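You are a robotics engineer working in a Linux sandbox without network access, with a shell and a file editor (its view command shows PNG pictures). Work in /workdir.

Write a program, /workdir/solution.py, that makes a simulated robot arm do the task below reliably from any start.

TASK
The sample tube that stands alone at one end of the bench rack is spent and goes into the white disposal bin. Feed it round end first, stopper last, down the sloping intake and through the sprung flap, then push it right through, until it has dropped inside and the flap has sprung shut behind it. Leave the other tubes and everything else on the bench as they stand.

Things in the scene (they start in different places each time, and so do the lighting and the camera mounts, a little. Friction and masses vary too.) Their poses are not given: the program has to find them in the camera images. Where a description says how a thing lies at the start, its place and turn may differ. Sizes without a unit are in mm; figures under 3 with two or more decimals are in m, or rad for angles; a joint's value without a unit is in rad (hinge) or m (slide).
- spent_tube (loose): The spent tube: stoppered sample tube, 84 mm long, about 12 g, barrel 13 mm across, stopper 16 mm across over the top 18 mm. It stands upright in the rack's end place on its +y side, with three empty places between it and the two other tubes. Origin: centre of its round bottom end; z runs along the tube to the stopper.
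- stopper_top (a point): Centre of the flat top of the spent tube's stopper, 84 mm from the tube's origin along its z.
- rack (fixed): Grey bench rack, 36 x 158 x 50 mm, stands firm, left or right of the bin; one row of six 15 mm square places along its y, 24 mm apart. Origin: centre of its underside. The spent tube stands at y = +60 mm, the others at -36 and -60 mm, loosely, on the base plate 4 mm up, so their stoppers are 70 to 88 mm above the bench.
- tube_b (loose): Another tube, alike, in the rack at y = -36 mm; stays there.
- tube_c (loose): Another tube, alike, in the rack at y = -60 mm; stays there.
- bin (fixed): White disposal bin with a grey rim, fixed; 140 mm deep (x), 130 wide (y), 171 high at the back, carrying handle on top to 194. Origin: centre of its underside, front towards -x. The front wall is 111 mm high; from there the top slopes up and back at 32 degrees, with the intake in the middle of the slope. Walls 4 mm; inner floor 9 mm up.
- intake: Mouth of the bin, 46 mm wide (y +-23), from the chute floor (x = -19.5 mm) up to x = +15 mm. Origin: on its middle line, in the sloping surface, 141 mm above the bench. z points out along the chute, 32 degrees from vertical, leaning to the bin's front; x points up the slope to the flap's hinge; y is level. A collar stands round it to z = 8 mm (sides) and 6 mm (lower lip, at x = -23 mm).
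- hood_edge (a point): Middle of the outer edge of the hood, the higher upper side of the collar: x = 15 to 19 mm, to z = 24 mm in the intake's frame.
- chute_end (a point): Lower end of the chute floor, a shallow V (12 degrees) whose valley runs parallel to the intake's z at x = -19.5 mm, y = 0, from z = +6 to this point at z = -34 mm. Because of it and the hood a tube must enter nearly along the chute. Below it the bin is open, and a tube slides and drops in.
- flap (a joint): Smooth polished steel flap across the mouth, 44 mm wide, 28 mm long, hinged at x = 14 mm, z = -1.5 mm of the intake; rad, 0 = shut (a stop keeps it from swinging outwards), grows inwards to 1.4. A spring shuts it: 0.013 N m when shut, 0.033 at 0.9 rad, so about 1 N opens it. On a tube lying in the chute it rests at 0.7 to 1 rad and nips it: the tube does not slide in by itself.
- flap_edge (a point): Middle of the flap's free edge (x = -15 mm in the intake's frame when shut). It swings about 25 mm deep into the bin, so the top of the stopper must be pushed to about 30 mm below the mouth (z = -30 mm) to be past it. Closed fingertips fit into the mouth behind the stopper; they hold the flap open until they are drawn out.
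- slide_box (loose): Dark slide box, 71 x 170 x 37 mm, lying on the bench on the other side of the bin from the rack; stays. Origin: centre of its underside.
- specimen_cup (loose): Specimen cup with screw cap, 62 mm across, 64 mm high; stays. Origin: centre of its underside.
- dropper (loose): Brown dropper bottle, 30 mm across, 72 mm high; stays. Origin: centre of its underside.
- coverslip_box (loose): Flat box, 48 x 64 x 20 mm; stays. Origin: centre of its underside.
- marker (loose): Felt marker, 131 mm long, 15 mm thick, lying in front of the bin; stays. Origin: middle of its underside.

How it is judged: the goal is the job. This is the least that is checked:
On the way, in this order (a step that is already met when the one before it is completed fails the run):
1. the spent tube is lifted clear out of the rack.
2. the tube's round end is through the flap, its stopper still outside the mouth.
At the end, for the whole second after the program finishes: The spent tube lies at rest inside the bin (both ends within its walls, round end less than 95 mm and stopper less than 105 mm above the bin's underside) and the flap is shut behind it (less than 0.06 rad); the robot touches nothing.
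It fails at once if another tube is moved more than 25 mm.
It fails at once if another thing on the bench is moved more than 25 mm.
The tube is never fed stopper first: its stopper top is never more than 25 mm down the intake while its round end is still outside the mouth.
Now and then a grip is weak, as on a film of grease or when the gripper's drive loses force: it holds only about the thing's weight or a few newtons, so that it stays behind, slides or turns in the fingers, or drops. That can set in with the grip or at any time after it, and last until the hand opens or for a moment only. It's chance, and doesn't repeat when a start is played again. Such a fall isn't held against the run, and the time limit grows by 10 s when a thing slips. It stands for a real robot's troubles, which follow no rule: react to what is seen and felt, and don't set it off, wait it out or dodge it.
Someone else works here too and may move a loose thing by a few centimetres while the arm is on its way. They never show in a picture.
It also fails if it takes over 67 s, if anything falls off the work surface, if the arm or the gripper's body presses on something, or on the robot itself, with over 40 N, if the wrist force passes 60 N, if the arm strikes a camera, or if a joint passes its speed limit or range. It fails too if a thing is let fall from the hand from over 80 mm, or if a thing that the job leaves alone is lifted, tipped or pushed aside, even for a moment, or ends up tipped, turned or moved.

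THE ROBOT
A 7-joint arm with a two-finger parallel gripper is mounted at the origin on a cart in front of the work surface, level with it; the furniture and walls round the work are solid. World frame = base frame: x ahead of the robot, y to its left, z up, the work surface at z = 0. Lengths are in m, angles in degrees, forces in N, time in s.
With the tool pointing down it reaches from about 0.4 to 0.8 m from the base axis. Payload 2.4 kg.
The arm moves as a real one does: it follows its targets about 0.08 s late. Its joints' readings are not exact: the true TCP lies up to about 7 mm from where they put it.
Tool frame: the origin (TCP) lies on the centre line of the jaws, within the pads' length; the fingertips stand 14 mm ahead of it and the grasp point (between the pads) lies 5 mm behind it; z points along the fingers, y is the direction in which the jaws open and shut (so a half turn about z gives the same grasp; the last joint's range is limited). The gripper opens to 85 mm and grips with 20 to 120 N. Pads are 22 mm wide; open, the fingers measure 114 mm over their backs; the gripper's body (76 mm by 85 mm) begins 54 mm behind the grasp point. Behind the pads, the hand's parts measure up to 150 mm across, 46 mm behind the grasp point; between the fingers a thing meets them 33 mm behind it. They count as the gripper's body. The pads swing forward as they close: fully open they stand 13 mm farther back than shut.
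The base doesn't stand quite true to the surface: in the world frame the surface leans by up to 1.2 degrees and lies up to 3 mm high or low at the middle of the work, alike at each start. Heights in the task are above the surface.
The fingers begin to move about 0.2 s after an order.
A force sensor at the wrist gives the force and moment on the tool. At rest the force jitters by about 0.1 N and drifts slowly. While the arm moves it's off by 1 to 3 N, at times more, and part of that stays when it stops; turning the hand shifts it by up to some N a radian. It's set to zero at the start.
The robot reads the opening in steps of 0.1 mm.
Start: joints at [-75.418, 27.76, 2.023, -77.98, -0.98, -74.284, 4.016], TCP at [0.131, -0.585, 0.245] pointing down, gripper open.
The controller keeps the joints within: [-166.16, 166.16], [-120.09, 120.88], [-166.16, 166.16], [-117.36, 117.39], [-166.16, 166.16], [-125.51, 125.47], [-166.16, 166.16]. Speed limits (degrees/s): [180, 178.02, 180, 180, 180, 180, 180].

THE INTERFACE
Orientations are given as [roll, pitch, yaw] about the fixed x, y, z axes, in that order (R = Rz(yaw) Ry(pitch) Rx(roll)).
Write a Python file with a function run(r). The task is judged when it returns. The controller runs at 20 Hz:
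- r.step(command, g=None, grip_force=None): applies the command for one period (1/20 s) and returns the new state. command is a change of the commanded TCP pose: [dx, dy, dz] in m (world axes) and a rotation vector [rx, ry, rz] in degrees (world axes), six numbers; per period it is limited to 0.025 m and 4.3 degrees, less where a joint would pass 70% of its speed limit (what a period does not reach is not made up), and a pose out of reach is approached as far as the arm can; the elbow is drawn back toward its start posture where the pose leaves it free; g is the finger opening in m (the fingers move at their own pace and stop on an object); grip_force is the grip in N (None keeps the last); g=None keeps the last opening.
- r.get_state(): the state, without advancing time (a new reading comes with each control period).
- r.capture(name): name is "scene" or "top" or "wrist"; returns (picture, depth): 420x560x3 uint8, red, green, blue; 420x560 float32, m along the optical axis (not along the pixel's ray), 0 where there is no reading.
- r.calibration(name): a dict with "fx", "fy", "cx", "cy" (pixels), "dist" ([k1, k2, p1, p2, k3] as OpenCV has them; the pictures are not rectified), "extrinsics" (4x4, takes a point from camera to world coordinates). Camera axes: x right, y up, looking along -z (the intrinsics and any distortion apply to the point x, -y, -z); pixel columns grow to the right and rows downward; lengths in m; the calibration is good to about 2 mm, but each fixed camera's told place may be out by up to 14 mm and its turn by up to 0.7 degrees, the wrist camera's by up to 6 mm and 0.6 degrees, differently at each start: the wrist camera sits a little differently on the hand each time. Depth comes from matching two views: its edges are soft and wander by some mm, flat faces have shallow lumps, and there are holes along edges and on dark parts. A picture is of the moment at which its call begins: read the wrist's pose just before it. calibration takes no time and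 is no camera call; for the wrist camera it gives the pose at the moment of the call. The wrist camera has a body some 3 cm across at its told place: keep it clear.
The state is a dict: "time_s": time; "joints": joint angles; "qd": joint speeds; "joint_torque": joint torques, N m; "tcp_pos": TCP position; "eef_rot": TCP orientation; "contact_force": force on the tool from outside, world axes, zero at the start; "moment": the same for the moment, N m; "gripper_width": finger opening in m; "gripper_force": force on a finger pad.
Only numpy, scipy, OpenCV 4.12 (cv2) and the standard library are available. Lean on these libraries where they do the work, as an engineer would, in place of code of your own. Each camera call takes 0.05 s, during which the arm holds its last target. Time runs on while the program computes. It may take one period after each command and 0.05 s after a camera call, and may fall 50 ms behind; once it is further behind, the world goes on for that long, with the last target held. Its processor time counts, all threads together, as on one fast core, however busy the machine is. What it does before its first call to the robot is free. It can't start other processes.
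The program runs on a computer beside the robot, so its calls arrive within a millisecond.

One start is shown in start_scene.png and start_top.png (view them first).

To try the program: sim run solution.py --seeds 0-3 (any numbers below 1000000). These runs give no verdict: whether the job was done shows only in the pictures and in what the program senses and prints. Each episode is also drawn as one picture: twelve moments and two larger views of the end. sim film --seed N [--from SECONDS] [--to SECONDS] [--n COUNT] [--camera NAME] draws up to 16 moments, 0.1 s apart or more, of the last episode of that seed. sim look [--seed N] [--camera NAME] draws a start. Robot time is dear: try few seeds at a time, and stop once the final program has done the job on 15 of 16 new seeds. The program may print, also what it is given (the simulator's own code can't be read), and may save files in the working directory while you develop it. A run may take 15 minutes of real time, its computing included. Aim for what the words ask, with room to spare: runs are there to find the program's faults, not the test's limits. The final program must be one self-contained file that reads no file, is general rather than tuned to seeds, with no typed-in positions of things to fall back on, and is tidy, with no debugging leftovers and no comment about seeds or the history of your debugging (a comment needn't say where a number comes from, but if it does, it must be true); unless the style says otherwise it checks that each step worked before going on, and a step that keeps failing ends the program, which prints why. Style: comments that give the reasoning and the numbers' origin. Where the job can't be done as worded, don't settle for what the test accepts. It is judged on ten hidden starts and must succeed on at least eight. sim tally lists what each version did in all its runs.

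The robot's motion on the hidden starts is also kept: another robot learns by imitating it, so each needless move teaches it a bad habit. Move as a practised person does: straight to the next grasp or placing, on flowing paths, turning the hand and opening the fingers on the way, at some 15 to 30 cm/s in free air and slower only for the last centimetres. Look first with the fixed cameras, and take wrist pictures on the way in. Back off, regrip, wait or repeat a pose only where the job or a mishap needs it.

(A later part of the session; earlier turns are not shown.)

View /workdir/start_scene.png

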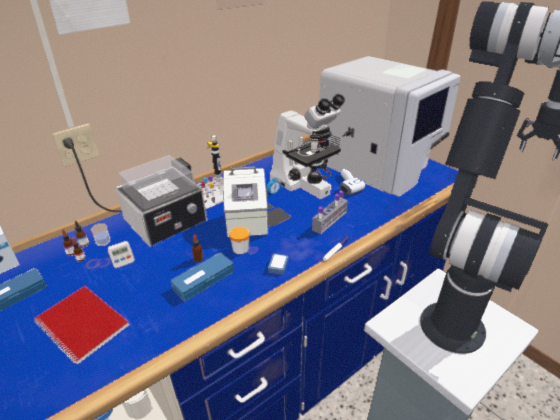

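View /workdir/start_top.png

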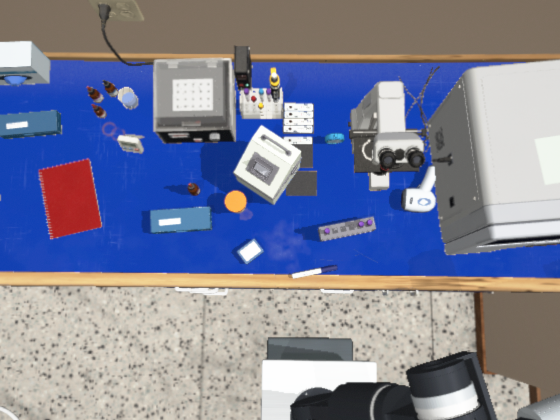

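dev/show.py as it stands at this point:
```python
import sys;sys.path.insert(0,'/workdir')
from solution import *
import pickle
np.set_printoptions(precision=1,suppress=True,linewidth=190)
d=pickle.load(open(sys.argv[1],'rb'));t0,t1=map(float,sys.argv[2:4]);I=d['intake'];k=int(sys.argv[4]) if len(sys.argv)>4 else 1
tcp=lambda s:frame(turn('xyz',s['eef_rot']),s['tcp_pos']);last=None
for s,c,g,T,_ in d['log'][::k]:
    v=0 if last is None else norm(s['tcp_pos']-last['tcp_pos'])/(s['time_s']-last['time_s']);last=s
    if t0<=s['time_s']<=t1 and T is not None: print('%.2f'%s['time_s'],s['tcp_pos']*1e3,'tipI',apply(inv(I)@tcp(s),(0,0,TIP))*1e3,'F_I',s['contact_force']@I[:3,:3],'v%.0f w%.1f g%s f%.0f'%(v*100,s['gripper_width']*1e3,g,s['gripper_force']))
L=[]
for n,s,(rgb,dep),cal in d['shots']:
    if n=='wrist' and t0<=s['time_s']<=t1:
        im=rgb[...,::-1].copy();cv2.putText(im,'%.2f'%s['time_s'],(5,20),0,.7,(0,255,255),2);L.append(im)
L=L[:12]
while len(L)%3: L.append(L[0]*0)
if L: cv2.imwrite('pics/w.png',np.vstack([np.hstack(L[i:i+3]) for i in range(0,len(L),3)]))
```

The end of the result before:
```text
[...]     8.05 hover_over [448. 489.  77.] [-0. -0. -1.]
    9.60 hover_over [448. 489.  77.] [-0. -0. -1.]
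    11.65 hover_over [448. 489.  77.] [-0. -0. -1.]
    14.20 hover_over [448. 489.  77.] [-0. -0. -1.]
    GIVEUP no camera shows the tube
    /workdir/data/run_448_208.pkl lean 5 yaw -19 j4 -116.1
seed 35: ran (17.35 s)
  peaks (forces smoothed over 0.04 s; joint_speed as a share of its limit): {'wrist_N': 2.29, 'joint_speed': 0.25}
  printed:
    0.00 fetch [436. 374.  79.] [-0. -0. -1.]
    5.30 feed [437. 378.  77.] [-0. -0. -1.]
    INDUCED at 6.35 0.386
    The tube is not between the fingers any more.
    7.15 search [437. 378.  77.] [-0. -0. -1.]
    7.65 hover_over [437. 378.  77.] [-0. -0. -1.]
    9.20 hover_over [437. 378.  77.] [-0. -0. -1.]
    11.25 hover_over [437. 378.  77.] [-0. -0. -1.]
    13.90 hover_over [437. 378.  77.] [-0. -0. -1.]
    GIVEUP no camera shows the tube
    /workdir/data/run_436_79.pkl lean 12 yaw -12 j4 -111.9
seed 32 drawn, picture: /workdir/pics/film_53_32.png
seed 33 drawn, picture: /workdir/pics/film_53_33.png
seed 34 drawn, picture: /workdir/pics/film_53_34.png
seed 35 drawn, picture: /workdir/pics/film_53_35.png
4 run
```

```bash
cd /workdir; cat > dev/fx.py <<'E'
import sys,pickle,cv2,numpy as np
R=[]
for f in sys.argv[1:]:
    d=pickle.load(open(f,'rb'));S=[s for s in d['shots'] if s[1]['time_s']>2]
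    g=lambda n:[s[2][0] for s in S if s[0]==n][0]
    R.append(np.hstack([cv2.resize(g('top')[100:340,60:440],None,fx=2,fy=2,interpolation=cv2.INTER_CUBIC),cv2.resize(g('scene')[130:370,40:420],None,fx=2,fy=2,interpolation=cv2.INTER_CUBIC)]))
cv2.imwrite('pics/d.png',np.vstack(R)[...,::-1])
E
python3 dev/fx.py data/run_{463_184,448_208,436_79,457_151}.pkl; python3 dev/show.py data/run_457_151.pkl 7 28 8; sim film --seed 32 --from 7.3 --to 8.5 --n 12 --camera top
```

View /workdir/pics/d.png

View /workdir/pics/w.png

```text
7.35 [419.8 104.2 255.2] tipI [ -78.7 -134.1  167.3] F_I [-1.4 -1.2 -0.7] v25 w36.0 g0.036000000000000004 f0
7.75 [390.2  93.1 240. ] tipI [-105.1 -157.6  166. ] F_I [-0.1 -0.1 -0. ] v9 w36.0 g0.036000000000000004 f0
8.20 [389.7  92.8 239.3] tipI [-105.8 -158.1  165.5] F_I [-0.  -0.3 -0.1] v0 w36.0 g0.036000000000000004 f0
8.65 [398.1 107.7 215.9] tipI [-117.7 -140.9  145.3] F_I [-0.1  0.  -1.5] v6 w29.0 g0.029 f0
9.05 [405.8 122.7 186.9] tipI [-132.9 -124.2  120.6] F_I [ 0.2 -0.3 -0.5] v8 w29.0 g0.029 f0
9.45 [410.9 133.2 159.9] tipI [-147.3 -112.9   97.9] F_I [ 0.1 -0.1 -0.3] v7 w29.0 g0.029 f0
9.85 [420.1 146.7 114.9] tipI [-169.6  -96.9   58.7] F_I [0.3 0.8 0.8] v12 w29.0 g0.029 f0
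10.30 [418.5 143.4  50.7] tipI [-203.5 -100.6    4.2] F_I [-0.1  0.7 -0.7] v14 w29.0 g0.029 f0
10.70 [417.7 142.1  35.4] tipI [-211.7 -102.1   -8.7] F_I [-0.1  0.4 -0.6] v4 w29.0 g0.0 f0
11.10 [417.7 142.   35. ] tipI [-212.  -102.2   -9. ] F_I [0.3 0.1 0.3] v0 w10.8 g0.0 f34
11.50 [417.4 142.4  74.9] tipI [-191.2 -102.    25.1] F_I [-0.1  0.6  0.3] v10 w10.8 g0.0 f34
11.90 [412.5 177.1 101.4] tipI [-194.2  -73.8   58.2] F_I [ 0.5 -1.3 -0.1] v11 w10.8 g0.0 f34
12.30 [396.7 274.6 102. ] tipI [-241.9    4.    89.2] F_I [ 0.3 -0.5  0.9] v25 w10.8 g0.0 f34
12.70 [388.4 326.2  82.5] tipI [-277.7   45.8   88.8] F_I [-0.3  0.3  0.3] v14 w10.8 g0.0 f34
13.10 [388.6 323.6  32.5] tipI [-303.    43.4   45.7] F_I [-0.7 -0.3 -0.5] v13 w10.8 g0.0 f34
13.50 [388.7 324.5  22.2] tipI [-308.7   44.3   37.2] F_I [-0.3  0.2 -0.5] v3 w10.8 g0.0 f34
13.90 [387.8 323.6  22.3] tipI [-308.9   43.1   37.4] F_I [-0.8  0.3 -1.1] v0 w29.0 g0.029 f0
14.30 [388.7 324.5  87.8] tipI [-274.    44.3   92.7] F_I [ 0.1 -0.2 -0.1] v16 w29.0 g0.029 f0
14.70 [388.4 324.4 121.5] tipI [-256.3   44.2  121.4] F_I [-0.5  0.1 -0.3] v8 w29.0 g0.036000000000000004 f0
15.10 [388.4 324.3 121.2] tipI [-256.5   44.   121.2] F_I [-0.5  0.1 -0.2] v0 w36.0 g0.036000000000000004 f0
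15.60 [389.1 323.7 120.7] tipI [-255.9   43.9  120.3] F_I [-0.5  0.8 -0.1] v0 w36.0 g0.029 f0
16.00 [397.  302.1 116.8] tipI [-242.4   29.3  107.5] F_I [-0.8  0.3  0.3] v6 w29.0 g0.029 f0
16.40 [401.2 290.8 114.6] tipI [-235.    23.1  100.5] F_I [-0.9 -0.5  0.1] v3 w29.0 g0.029 f0
16.80 [405.2 280.3 113.6] tipI [-228.1   17.8   95.4] F_I [-0.3 -0.7  0. ] v3 w29.0 g0.029 f0
17.20 [405.7 275.1 110.4] tipI [-227.9   15.1   91.6] F_I [-0.1 -0.6 -0.3] v2 w29.0 g0.029 f0
17.60 [408.  269.7 109.7] tipI [-225.    12.8   89.2] F_I [-0.  -1.3 -0.4] v1 w29.0 g0.029 f0
18.00 [410.2 266.2 109.2] tipI [-222.7   11.4   87.4] F_I [-0.4 -0.6 -0.2] v1 w29.0 g0.029 f0
18.40 [410.6 265.  108.8] tipI [-222.4   10.9   86.8] F_I [-0.3 -1.  -0.4] v0 w29.0 g0.029 f0
18.80 [411.1 263.4 108.2] tipI [-222.     9.9   85.9] F_I [-0.1 -1.1 -0.2] v0 w29.0 g0.029 f0
19.20 [412.2 258.  106.3] tipI [-220.9    6.2   83.1] F_I [-0.2 -0.5 -0.3] v1 w29.0 g0.029 f0
19.60 [416.1 250.3 104.5] tipI [-218.     1.9   79.6] F_I [ 0.1 -0.9 -0.3] v2 w29.0 g0.029 f0
20.00 [420.3 239.2  98.8] tipI [-216.    -6.5   72.1] F_I [ 0.3 -1.2 -0.4] v3 w29.0 g0.029 f0
20.40 [427.4 225.6  80.4] tipI [-217.2  -16.7   51.5] F_I [ 2.2 -0.5 -1.4] v6 w29.0 g0.029 f0
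20.85 [414.1 259.5  32.6] tipI [-265.7    7.2   25.6] F_I [ 0.5 -0.2 -0.6] v13 w29.0 g0.029 f0
21.25 [410.5 271.7  19.4] tipI [-280.2   16.4   19.1] F_I [ 0.3 -0.4 -1. ] v5 w29.0 g0.029 f0
21.65 [410.3 272.1  19.1] tipI [-280.7   16.7   19. ] F_I [ 1.3 -0.7 -0. ] v0 w14.0 g0.0 f34
22.05 [410.4 271.9  49.9] tipI [-264.2   16.6   45. ] F_I [ 0.3 -0.4 -0.5] v8 w14.0 g0.0 f34
22.50 [415.7 269.1 133.7] tipI [-213.7   16.9  111.6] F_I [ 0.9 -0.6 -0.6] v19 w14.0 g0.0 f34
22.90 [428.9 260.8 166. ] tipI [-181.5   15.3  128.3] F_I [ 0.2 -0.  -0.8] v9 w14.0 g0.0 f34
23.30 [440.2 253.1 183.8] tipI [-159.3   12.5  134.7] F_I [ 0.2 -1.2 -0.8] v6 w14.0 g0.0 f34
23.70 [454.  244.8 200.4] tipI [-136.2    9.8  139.1] F_I [-0.6 -0.1 -0.5] v6 w14.0 g0.0 f34
24.10 [471.4 234.5 218.9] tipI [-109.6    6.4  143.8] F_I [ 0.5 -1.1 -0.4] v7 w14.0 g0.0 f34
24.55 [495.2 220.5 239.4] tipI [-76.6   3.2 147.5] F_I [ 0.5  0.4 -0.8] v8 w14.0 g0.0 f34
25.00 [524.7 201.6 261.4] tipI [-37.4  -0.1 149.3] F_I [-2.1 -0.5 -0.4] v9 w14.0 g0.0 f34
25.45 [566.7 179.7 241.1] tipI [ -8.6   0.3 107.8] F_I [ 0.1 -0.2 -1.1] v11 w14.0 g0.0 f34
25.85 [562.9 181.7 248.6] tipI [ -8.3   0.3 116.4] F_I [ 0.8 -0.1  0.1] v2 w14.0 g0.0 f34
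26.35 [556.8 183.9 258.4] tipI [ -8.6  -0.5 128.1] F_I [-0.1 -0.4 -0.4] v2 w14.0 g0.0 f34
picture: /workdir/pics/part_1_32.png
```

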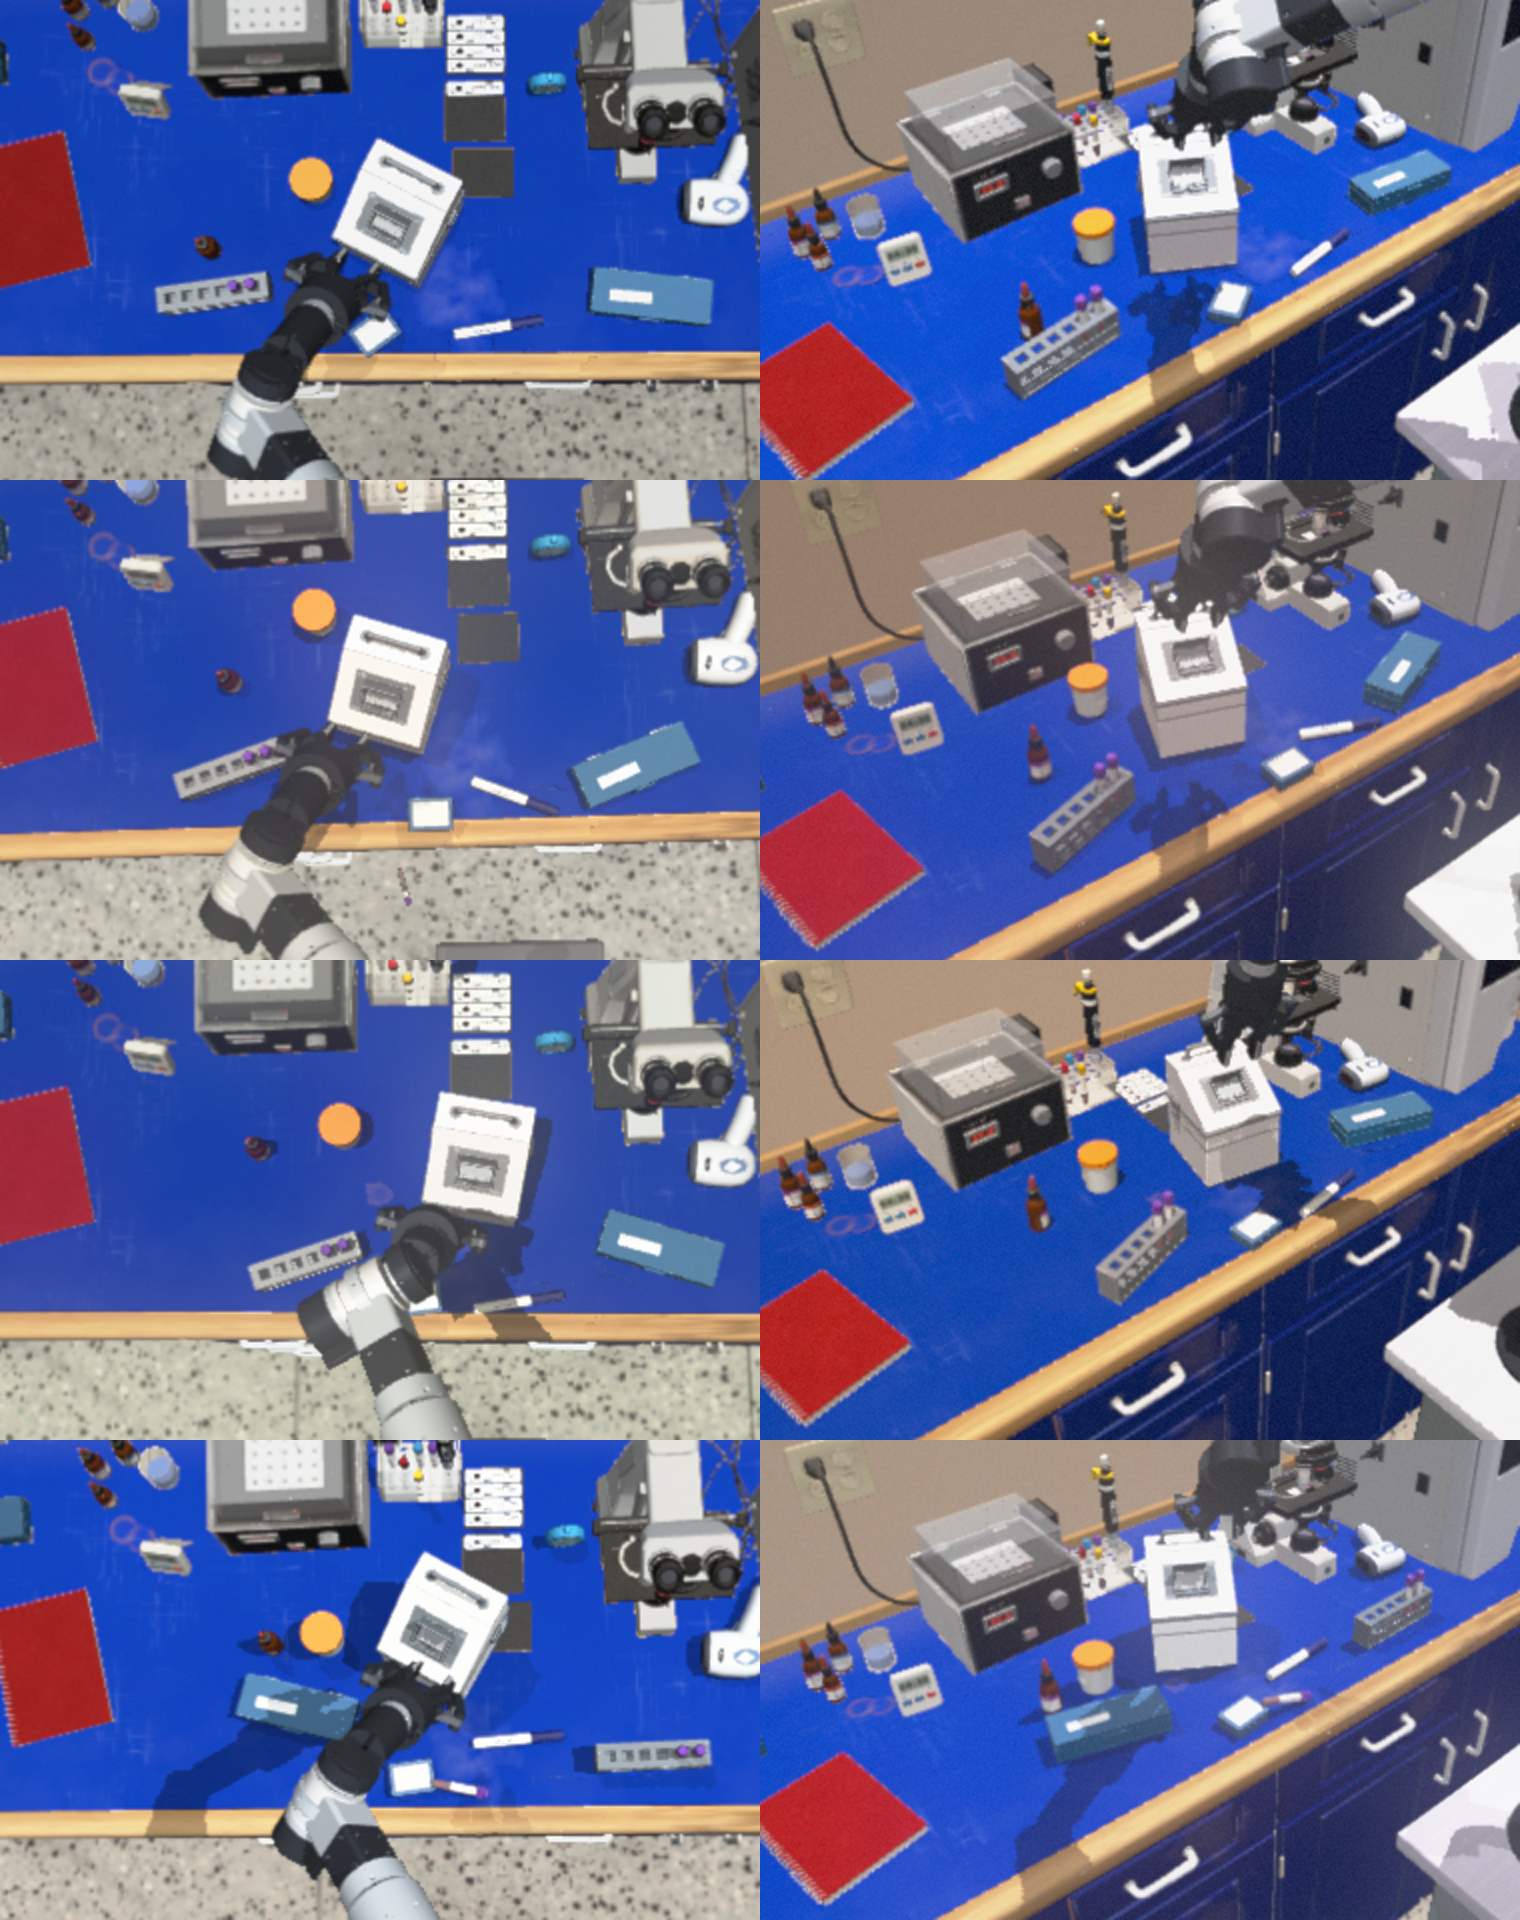

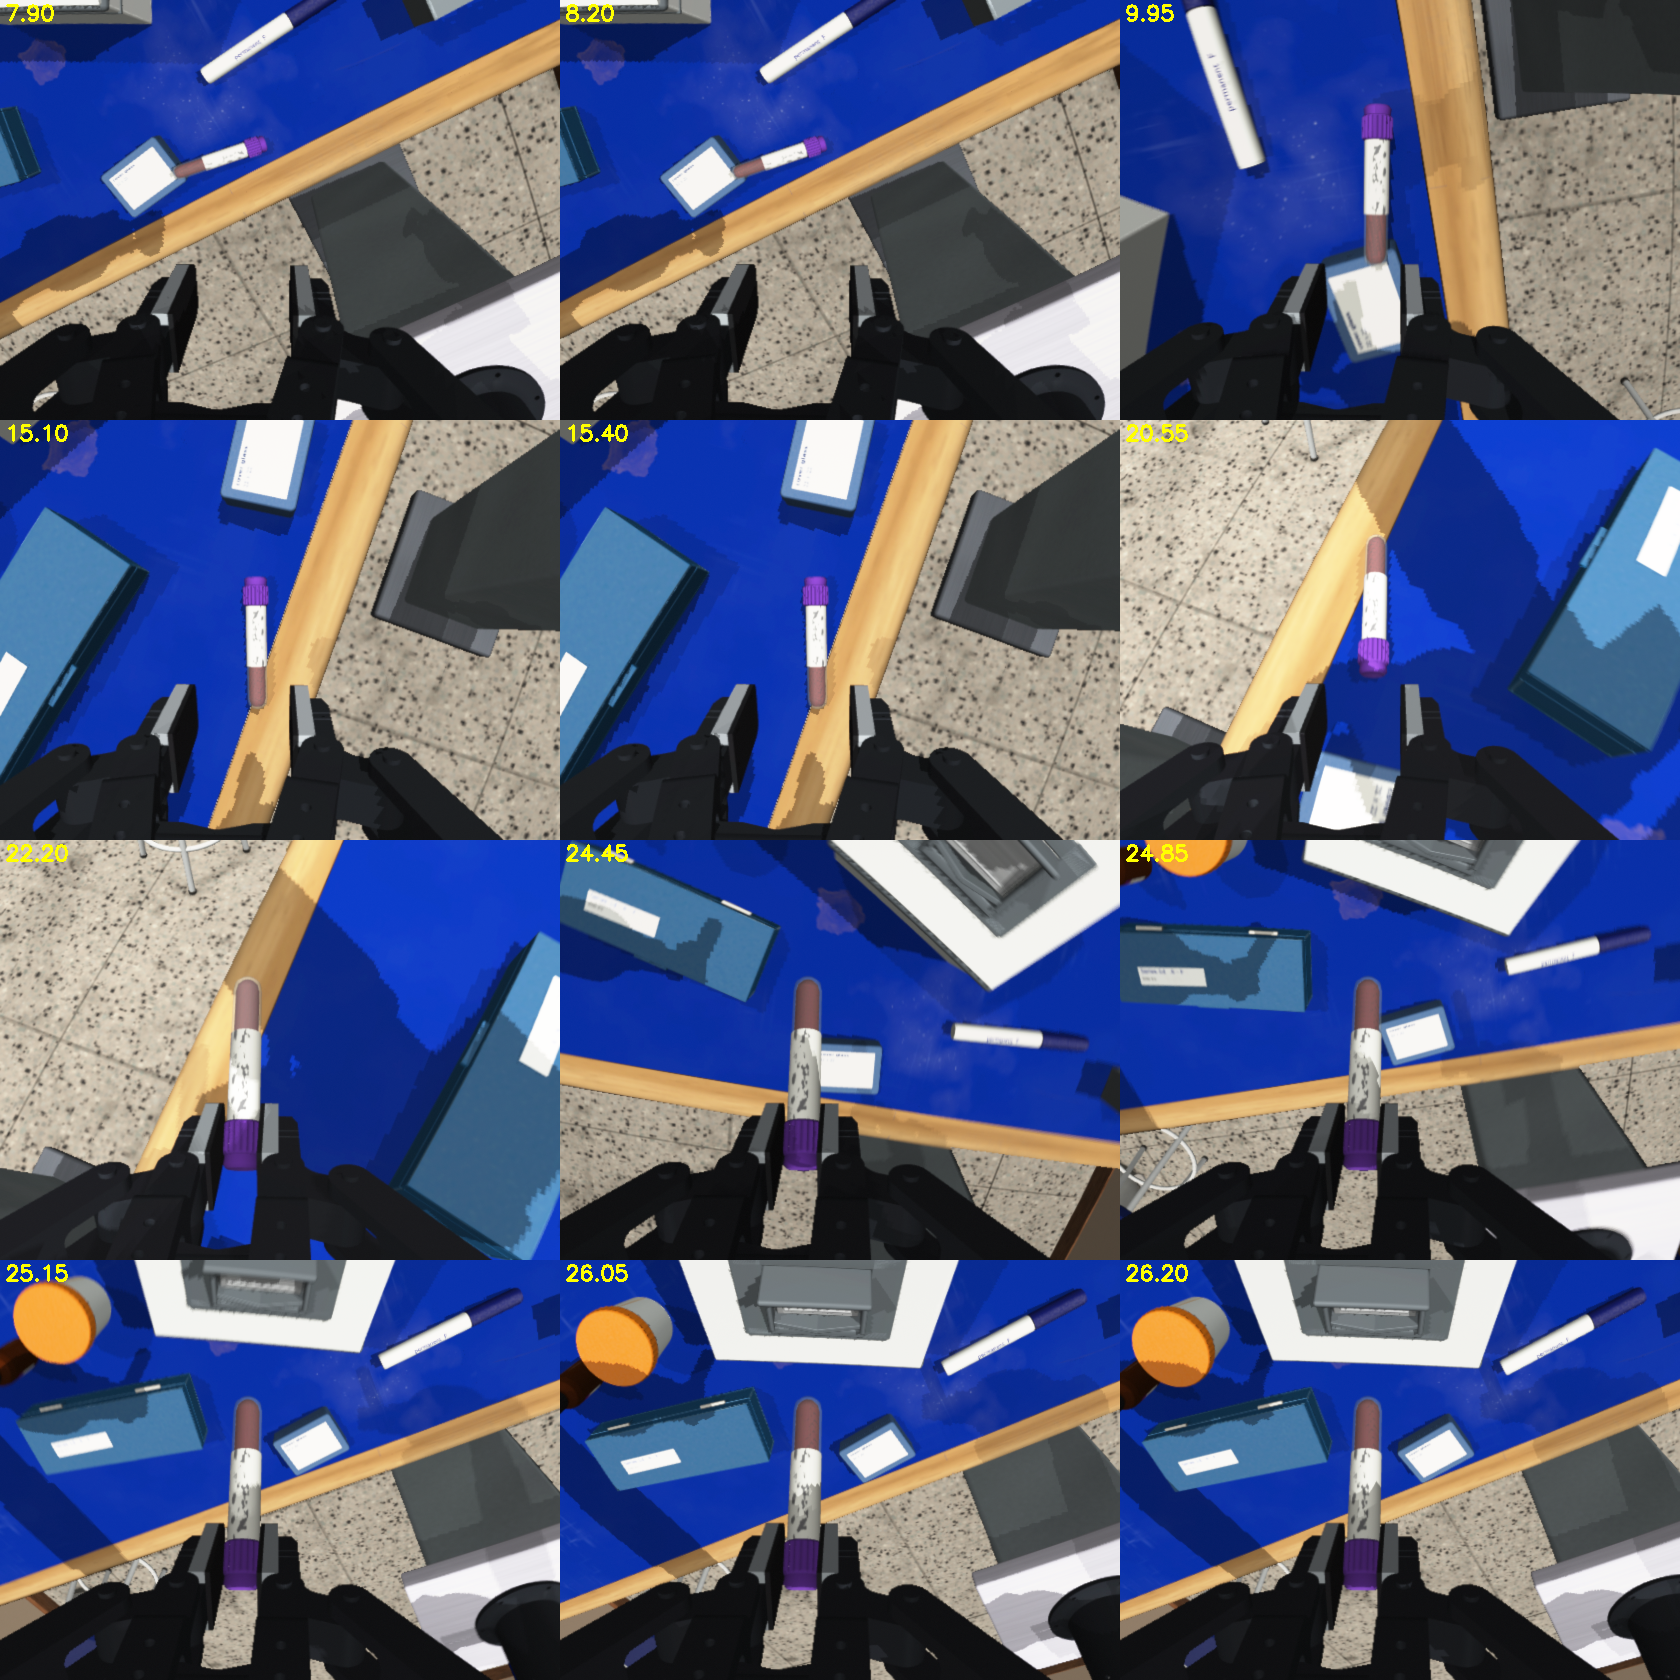

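View /workdir/pics/part_1_32.png

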